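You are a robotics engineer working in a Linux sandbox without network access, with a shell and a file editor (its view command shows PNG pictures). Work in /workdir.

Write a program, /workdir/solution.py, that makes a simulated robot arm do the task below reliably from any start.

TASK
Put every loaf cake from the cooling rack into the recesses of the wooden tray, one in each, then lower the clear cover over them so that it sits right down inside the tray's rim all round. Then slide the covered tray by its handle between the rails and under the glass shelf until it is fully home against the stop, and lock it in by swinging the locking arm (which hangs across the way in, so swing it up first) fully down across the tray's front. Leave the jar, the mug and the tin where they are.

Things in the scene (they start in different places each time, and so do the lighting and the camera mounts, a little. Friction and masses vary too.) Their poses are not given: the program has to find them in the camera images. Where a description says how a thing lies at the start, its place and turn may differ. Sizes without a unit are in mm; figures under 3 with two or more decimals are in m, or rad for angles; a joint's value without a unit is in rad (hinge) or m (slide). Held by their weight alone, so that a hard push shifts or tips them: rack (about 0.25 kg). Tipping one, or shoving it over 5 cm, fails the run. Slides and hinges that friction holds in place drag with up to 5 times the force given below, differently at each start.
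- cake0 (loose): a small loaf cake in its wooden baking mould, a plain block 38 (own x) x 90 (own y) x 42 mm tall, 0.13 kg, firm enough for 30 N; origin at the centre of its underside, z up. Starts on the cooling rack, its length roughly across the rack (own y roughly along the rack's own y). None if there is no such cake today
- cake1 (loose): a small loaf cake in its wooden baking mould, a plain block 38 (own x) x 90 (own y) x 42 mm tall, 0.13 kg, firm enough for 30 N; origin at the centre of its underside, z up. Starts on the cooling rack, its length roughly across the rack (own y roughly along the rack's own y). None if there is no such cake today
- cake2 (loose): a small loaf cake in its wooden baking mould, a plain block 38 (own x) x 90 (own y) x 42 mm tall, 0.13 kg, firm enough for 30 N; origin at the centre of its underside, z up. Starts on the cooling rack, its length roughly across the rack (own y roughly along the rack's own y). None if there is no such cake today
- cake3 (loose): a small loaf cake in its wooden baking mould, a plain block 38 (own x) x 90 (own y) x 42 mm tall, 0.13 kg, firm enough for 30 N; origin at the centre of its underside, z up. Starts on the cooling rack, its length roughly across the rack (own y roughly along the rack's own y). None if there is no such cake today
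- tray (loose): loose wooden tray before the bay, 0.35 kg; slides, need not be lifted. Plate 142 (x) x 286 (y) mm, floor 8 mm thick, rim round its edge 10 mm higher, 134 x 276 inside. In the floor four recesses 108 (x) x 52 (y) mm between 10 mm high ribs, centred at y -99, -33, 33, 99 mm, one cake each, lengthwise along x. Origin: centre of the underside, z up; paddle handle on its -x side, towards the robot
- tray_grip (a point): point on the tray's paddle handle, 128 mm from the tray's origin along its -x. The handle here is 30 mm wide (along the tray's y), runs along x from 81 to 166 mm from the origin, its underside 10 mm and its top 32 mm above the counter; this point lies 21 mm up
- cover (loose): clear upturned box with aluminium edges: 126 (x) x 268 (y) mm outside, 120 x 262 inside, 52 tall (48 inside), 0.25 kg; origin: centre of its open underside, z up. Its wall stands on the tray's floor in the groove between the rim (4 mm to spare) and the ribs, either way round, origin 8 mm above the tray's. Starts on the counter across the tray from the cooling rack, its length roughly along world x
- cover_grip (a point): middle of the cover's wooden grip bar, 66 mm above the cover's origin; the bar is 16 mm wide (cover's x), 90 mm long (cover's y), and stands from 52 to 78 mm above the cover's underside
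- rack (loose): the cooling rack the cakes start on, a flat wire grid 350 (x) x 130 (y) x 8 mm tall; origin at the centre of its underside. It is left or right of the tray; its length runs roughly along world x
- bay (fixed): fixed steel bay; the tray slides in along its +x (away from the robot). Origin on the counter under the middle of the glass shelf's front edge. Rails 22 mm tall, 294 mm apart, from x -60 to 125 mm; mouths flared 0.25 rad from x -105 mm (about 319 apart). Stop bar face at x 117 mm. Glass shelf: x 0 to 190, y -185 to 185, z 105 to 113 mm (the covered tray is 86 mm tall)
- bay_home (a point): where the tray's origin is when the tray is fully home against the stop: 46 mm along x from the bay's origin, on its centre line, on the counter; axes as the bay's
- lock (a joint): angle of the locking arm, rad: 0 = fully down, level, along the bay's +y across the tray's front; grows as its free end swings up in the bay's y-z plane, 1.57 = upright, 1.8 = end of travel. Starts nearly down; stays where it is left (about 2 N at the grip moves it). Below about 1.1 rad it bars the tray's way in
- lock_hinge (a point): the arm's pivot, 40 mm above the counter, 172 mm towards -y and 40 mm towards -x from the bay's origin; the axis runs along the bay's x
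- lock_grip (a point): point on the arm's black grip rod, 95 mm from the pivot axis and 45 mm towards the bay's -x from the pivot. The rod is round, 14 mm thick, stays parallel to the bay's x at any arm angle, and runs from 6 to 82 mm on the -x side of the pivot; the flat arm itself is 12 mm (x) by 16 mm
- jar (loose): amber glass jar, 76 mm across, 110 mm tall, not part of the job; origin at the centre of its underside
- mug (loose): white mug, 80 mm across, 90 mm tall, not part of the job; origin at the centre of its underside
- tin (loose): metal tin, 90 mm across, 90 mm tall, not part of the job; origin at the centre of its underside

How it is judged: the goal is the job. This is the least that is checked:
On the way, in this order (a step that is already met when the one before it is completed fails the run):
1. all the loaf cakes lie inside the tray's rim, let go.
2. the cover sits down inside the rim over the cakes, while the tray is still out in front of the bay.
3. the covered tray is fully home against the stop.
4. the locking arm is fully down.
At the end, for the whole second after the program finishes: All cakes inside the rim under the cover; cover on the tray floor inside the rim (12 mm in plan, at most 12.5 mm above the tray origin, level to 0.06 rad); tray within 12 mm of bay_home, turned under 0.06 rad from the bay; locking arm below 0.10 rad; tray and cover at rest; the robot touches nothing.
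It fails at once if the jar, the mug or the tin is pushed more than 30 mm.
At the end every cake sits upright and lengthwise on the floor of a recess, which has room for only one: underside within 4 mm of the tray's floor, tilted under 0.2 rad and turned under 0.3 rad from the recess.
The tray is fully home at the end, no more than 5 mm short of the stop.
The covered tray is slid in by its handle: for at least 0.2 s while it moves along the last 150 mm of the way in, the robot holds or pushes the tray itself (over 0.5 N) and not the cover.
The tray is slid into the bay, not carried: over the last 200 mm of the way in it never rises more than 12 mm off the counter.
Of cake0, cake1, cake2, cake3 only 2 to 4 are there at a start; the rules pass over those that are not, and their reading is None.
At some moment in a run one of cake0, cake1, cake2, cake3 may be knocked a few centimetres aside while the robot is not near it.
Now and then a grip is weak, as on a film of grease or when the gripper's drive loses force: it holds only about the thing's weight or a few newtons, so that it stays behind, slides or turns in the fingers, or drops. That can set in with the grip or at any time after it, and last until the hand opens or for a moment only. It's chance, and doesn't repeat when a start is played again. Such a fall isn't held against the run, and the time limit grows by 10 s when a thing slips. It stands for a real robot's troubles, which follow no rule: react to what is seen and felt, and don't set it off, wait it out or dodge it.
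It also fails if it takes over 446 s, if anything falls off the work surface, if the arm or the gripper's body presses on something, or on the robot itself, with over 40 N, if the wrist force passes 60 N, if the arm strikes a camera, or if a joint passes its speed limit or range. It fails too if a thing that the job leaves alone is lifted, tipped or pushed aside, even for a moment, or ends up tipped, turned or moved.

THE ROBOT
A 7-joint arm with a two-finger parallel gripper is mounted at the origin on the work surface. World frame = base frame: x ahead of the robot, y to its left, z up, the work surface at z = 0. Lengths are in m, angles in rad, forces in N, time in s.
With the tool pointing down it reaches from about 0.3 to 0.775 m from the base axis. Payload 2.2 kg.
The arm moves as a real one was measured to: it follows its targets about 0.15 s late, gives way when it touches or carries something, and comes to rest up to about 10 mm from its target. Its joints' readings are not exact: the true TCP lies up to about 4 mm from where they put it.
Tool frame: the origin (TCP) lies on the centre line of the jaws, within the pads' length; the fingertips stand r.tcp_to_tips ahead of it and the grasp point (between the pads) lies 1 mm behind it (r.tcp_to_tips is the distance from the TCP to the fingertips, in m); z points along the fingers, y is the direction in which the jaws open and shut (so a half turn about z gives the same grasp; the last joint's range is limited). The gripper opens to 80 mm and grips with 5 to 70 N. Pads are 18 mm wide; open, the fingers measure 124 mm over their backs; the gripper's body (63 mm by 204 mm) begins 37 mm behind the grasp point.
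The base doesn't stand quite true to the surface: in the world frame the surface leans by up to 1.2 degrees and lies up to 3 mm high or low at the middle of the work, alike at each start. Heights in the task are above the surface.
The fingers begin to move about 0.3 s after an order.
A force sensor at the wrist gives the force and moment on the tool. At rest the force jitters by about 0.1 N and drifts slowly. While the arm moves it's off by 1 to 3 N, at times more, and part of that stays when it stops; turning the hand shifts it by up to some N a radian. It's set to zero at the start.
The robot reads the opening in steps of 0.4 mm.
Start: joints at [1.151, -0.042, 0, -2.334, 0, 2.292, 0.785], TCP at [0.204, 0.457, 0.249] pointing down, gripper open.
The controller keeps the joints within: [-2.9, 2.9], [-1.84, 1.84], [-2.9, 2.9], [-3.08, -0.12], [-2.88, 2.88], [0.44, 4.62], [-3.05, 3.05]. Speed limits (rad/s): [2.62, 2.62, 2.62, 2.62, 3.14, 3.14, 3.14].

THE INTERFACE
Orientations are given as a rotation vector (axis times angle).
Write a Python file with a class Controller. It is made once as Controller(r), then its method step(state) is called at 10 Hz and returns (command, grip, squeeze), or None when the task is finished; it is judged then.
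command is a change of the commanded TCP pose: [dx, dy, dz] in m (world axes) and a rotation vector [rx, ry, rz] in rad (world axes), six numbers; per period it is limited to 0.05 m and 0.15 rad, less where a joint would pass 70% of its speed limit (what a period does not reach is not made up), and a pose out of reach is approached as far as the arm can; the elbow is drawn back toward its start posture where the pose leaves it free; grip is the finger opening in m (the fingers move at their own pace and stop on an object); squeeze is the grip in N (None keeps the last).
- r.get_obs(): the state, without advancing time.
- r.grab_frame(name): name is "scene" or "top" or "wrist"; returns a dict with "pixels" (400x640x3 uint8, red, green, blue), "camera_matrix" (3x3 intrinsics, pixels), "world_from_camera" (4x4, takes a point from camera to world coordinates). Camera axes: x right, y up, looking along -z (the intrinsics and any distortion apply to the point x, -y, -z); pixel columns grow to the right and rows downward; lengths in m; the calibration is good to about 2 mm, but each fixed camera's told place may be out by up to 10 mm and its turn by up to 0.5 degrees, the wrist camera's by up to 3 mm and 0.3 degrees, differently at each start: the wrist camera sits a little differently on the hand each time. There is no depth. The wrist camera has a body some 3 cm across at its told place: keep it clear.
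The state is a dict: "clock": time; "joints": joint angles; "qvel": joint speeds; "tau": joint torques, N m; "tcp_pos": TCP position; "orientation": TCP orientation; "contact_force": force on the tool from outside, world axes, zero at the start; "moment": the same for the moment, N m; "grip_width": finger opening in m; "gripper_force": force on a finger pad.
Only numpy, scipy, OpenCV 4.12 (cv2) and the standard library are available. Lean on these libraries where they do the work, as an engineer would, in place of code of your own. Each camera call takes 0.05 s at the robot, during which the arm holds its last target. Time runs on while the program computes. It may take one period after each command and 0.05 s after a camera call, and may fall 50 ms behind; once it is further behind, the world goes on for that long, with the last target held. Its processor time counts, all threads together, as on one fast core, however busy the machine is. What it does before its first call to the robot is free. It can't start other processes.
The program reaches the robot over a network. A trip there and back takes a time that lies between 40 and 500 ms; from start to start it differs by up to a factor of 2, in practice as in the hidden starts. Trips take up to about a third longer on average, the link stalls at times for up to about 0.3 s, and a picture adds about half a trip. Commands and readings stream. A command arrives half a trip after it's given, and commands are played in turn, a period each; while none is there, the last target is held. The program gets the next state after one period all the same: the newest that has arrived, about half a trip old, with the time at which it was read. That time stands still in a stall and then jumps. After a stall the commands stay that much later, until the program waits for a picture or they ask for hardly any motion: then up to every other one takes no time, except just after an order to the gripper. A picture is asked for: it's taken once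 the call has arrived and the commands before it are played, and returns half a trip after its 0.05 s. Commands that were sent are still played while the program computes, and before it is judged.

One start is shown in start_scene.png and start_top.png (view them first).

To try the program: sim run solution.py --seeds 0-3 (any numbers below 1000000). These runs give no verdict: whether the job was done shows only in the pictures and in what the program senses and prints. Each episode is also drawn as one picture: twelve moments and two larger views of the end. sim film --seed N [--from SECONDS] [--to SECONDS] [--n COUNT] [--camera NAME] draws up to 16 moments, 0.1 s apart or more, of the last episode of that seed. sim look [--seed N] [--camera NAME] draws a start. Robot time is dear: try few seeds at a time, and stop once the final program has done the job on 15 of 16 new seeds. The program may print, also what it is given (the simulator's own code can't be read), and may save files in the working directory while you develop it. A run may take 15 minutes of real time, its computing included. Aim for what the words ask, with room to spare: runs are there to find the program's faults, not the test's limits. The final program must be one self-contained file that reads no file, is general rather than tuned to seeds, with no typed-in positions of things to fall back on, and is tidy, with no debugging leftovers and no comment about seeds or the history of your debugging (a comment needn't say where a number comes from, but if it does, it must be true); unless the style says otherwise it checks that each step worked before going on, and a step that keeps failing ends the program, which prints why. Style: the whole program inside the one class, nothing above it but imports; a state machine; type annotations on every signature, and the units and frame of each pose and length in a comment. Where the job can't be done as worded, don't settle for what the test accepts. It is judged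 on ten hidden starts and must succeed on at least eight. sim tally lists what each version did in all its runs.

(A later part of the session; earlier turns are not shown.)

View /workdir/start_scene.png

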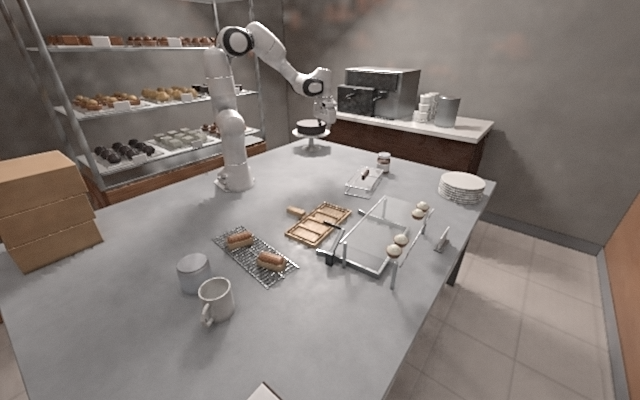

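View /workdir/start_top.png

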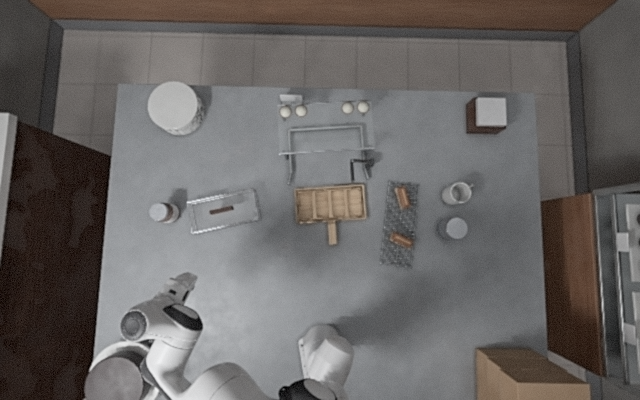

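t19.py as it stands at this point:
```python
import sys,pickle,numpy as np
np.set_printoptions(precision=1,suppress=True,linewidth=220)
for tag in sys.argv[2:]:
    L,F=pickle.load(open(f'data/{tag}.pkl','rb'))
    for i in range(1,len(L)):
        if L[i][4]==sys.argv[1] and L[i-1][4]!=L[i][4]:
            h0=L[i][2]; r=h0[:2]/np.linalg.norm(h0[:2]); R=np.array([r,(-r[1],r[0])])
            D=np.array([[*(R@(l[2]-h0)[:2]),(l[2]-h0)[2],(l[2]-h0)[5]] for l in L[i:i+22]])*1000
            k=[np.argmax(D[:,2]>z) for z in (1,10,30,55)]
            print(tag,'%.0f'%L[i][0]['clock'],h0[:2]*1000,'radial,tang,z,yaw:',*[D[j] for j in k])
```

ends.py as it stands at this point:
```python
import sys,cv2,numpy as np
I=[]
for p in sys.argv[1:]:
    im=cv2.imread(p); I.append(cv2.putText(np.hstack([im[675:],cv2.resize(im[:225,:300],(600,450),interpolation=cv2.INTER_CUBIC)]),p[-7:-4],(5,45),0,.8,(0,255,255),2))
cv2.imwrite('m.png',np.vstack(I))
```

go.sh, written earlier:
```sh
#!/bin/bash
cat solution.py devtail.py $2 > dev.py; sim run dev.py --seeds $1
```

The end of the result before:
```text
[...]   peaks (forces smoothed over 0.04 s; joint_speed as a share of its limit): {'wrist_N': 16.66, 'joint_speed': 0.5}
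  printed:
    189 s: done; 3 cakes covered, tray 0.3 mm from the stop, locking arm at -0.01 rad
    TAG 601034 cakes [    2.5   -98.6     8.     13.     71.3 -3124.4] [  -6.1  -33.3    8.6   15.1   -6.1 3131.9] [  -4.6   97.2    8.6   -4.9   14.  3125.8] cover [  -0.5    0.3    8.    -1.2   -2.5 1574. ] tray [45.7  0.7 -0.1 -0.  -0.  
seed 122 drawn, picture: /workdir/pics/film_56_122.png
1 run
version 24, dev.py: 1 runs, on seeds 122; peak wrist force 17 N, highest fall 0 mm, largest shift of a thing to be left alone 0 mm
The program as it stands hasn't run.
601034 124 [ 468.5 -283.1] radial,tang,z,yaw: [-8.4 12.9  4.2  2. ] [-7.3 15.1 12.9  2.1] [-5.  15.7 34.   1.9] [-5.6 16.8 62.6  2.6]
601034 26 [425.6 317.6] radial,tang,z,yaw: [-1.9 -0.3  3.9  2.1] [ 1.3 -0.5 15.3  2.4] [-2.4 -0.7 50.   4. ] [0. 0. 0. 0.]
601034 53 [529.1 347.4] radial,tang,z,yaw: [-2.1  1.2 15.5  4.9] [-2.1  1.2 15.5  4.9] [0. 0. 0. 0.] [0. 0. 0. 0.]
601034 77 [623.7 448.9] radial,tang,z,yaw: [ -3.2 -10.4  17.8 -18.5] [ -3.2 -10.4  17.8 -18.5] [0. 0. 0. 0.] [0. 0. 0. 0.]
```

```bash
cd /workdir && ./go.sh 43 2>&1 | cut -c1-240; sim tally | tail -2; python3 t19.py _place_cover 656718
```

```text
seed 43: ran (248.34 s, 9.38 s of it while the program computed)
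  peaks (forces smoothed over 0.04 s; joint_speed as a share of its limit): {'wrist_N': 20.42, 'joint_speed': 0.53}
  printed:
    89 s: trouble trying to pick up a cake: there is no room for the hand
    247 s: done; 3 cakes covered, tray 0.7 mm from the stop, locking arm at -0.02 rad
    TAG 656718 cakes [  -1.2 -100.9    9.5 -108.4   -3.2   -9.6] [ -1.4  99.5   7.8  -8.  -19.2  -5.3] [-3.2 32.   8.3 -4.9 -4.4 -9.9] cover [  -0.5   -0.4    8.    -1.8    1.6 1569.4] tray [45.3 -1.4  0.1 -0.  -0.   2.9] lock -0.019
seed 43 drawn, picture: /workdir/pics/film_57_43.png
1 run
version 24, dev.py: 2 runs, on seeds 43,122; peak wrist force 20 N, highest fall 0 mm, largest shift of a thing to be left alone 3 mm
The program as it stands hasn't run.
656718 174 [381.6 295.1] radial,tang,z,yaw: [-3.1 -0.2  1.2  0. ] [-4.5 -0.5 60.3  0.3] [-4.5 -0.5 60.3  0.3] [-4.5 -0.5 60.3  0.3]
```

```bash
cd /workdir && for t in "0 20" "60 84" "130 240"; do set -- $t; sim film --seed 43 --from $1 --to $2 --n 2 --camera scene; done | grep -o "/work.*png" > p.txt; python3 - <<'EOF'
import cv2,numpy as np
I=[]
for p in open('/workdir/p.txt').read().split():
    im=cv2.imread(p)
    for x in (im[:,:600],im[:,600:]):
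        t=cv2.resize(x[255:365,150:260],None,fx=3,fy=3,interpolation=cv2.INTER_CUBIC); t[:18,:110]=x[:18,:110]; I.append(t)
ref=cv2.cvtColor(I[0],6)
J=[np.dstack([ref,ref,cv2.cvtColor(i,6)]) for i in I]
cv2.imwrite('/workdir/m.png',np.vstack([np.hstack(I),np.hstack(J)]))
EOF
```

View /workdir/m.png

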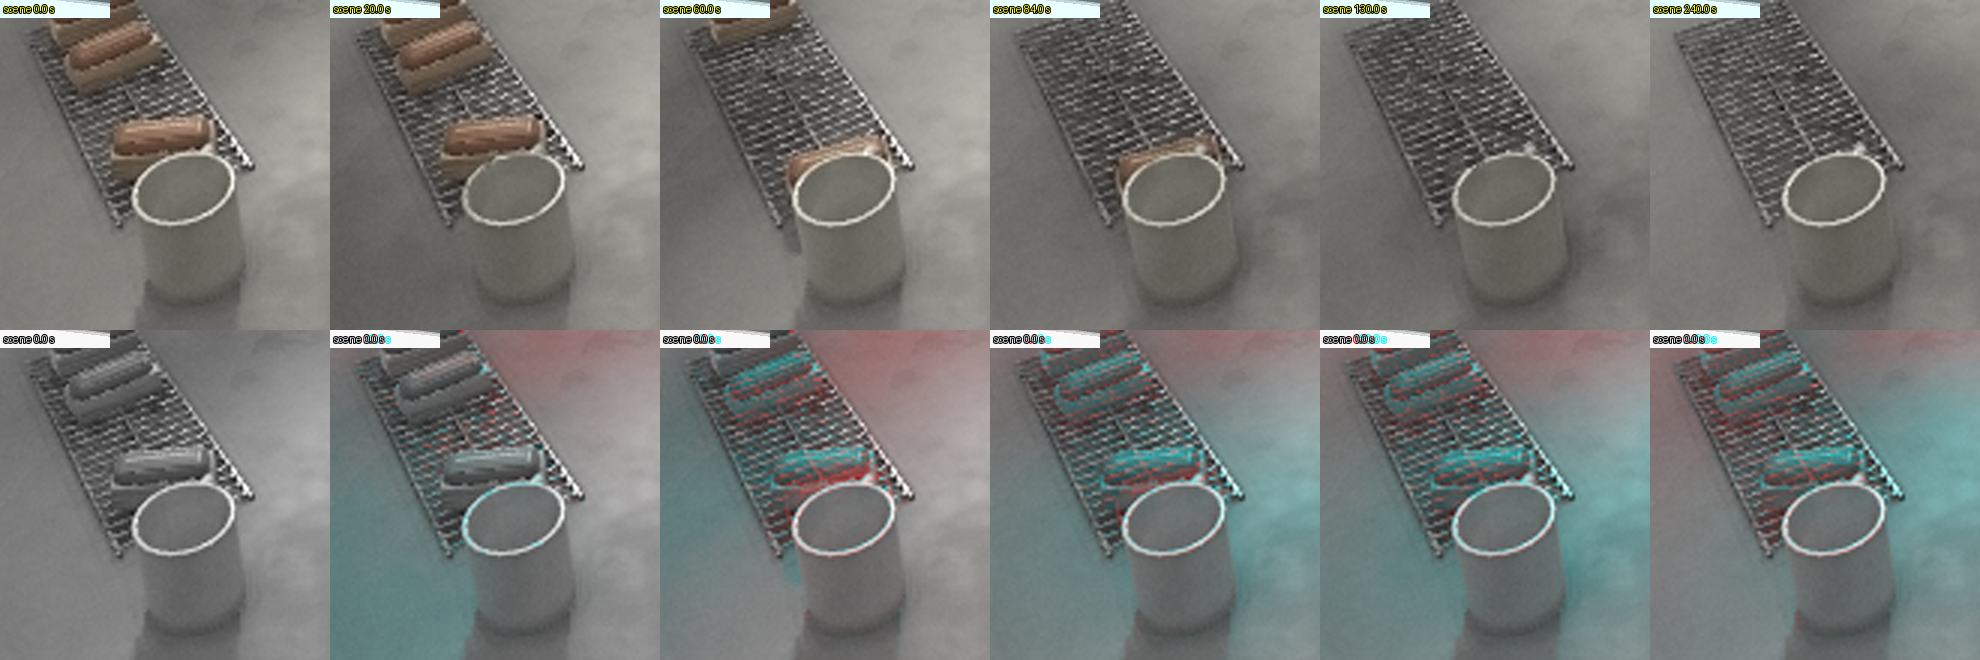

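```bash
cd /workdir && cp solution.py sol_v25.py && sim run solution.py --seeds 124-127 2>&1 | cut -c1-220 | tee o.txt; sim tally | tail -1; python3 ends.py $(grep -o "/workdir/pics/film.*png" o.txt)
```

View /workdir/m.png

```text
seed 124: ran (184.45 s, 7.56 s of it while the program computed)
  peaks (forces smoothed over 0.04 s; joint_speed as a share of its limit): {'wrist_N': 22.92, 'joint_speed': 0.5}
  printed:
    45 s: trouble trying to check the cakes: the tray has moved between the two pictures
    183 s: done; 2 cakes covered, tray 0.2 mm from the stop, locking arm at -0.02 rad
seed 125: ran (222.97 s, 12.69 s of it while the program computed)
  peaks (forces smoothed over 0.04 s; joint_speed as a share of its limit): {'wrist_N': 20.22, 'joint_speed': 0.55}
  printed:
    221 s: done; 4 cakes covered, tray 0.5 mm from the stop, locking arm at -0.02 rad
seed 126: ran (224.57 s, 11.6 s of it while the program computed)
  peaks (forces smoothed over 0.04 s; joint_speed as a share of its limit): {'wrist_N': 15.92, 'joint_speed': 0.54}
  printed:
    223 s: done; 4 cakes covered, tray -3.7 mm from the stop, locking arm at -0.01 rad
seed 127: ran (234.59 s, 9.81 s of it while the program computed)
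  peaks (forces smoothed over 0.04 s; joint_speed as a share of its limit): {'wrist_N': 17.83, 'joint_speed': 0.57}
  printed:
    33 s: trouble trying to pick up a cake: the fingers shut to 38 mm with 9 N
    212 s: trouble trying to swing the locking arm: it slipped out of the fingers
    216 s: trouble trying to check the locking arm: it stands at 0.21 rad
    233 s: done; 3 cakes covered, tray -3.5 mm from the stop, locking arm at -0.01 rad
seed 124 drawn, picture: /workdir/pics/film_61_124.png
seed 125 drawn, picture: /workdir/pics/film_61_125.png
seed 126 drawn, picture: /workdir/pics/film_61_126.png
seed 127 drawn, picture: /workdir/pics/film_61_127.png
4 run
version 25, solution.py as it stands: 4 runs, on seeds 124-127; peak wrist force 23 N, highest fall 0 mm, largest shift of a thing to be left alone 0 mm
```

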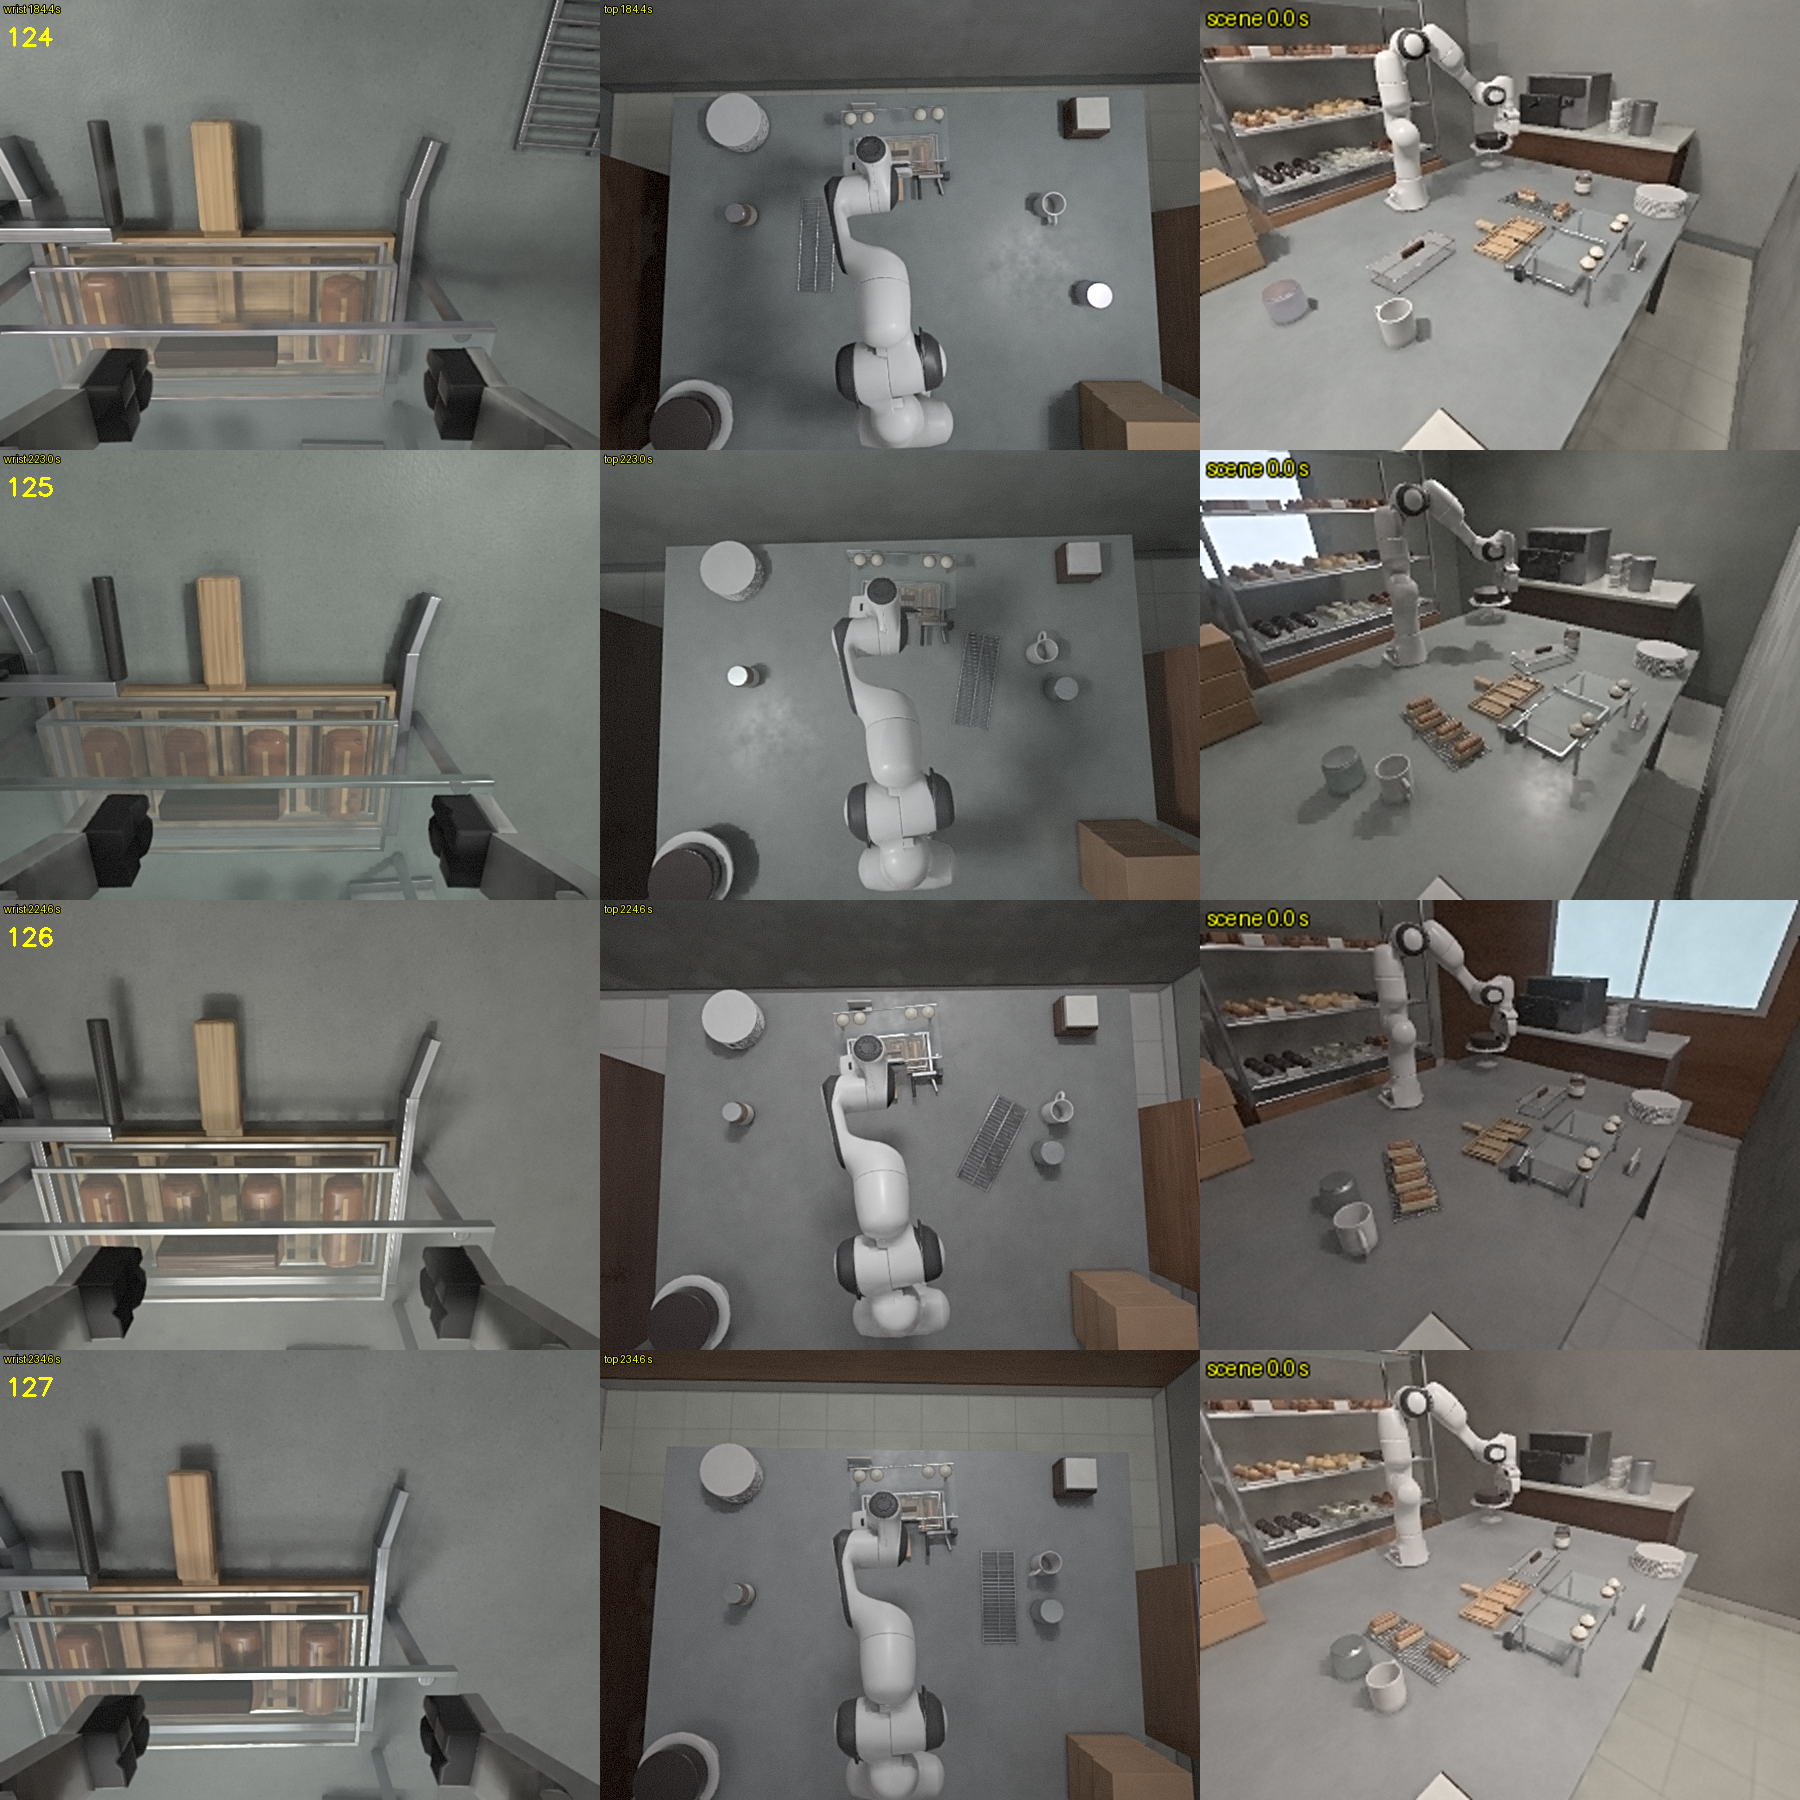

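```bash
cd /workdir && sim run solution.py --seeds 128-131 2>&1 | cut -c1-220 | tee o.txt; sim tally | tail -1; python3 ends.py $(grep -o "/workdir/pics/film.*png" o.txt)
```

View /workdir/m.png

```text
seed 128: ran (243.66 s, 11.64 s of it while the program computed)
  peaks (forces smoothed over 0.04 s; joint_speed as a share of its limit): {'wrist_N': 17.57, 'joint_speed': 0.52}
  printed:
    242 s: done; 4 cakes covered, tray 0.3 mm from the stop, locking arm at -0.02 rad
seed 129: ran (237.2 s, 10.55 s of it while the program computed)
  peaks (forces smoothed over 0.04 s; joint_speed as a share of its limit): {'wrist_N': 25.06, 'joint_speed': 0.55}
  printed:
    71 s: trouble trying to check the cakes: the last one moved does not sit in a recess
    236 s: done; 3 cakes covered, tray -0.9 mm from the stop, locking arm at -0.01 rad
seed 130: ran (173.41 s, 6.62 s of it while the program computed)
  peaks (forces smoothed over 0.04 s; joint_speed as a share of its limit): {'wrist_N': 18.26, 'joint_speed': 0.55}
  printed:
    172 s: done; 2 cakes covered, tray -1.8 mm from the stop, locking arm at -0.02 rad
seed 131: ran (190.02 s, 7.0 s of it while the program computed)
  peaks (forces smoothed over 0.04 s; joint_speed as a share of its limit): {'wrist_N': 21.58, 'joint_speed': 0.56}
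  printed:
    75 s: trouble trying to check the cakes: the tray has moved between the two pictures
    188 s: done; 2 cakes covered, tray 0.3 mm from the stop, locking arm at -0.01 rad
seed 128 drawn, picture: /workdir/pics/film_65_128.png
seed 129 drawn, picture: /workdir/pics/film_65_129.png
seed 130 drawn, picture: /workdir/pics/film_65_130.png
seed 131 drawn, picture: /workdir/pics/film_65_131.png
4 run
version 25, solution.py as it stands: 8 runs, on seeds 124-131; peak wrist force 25 N, highest fall 0 mm, largest shift of a thing to be left alone 0 mm
```

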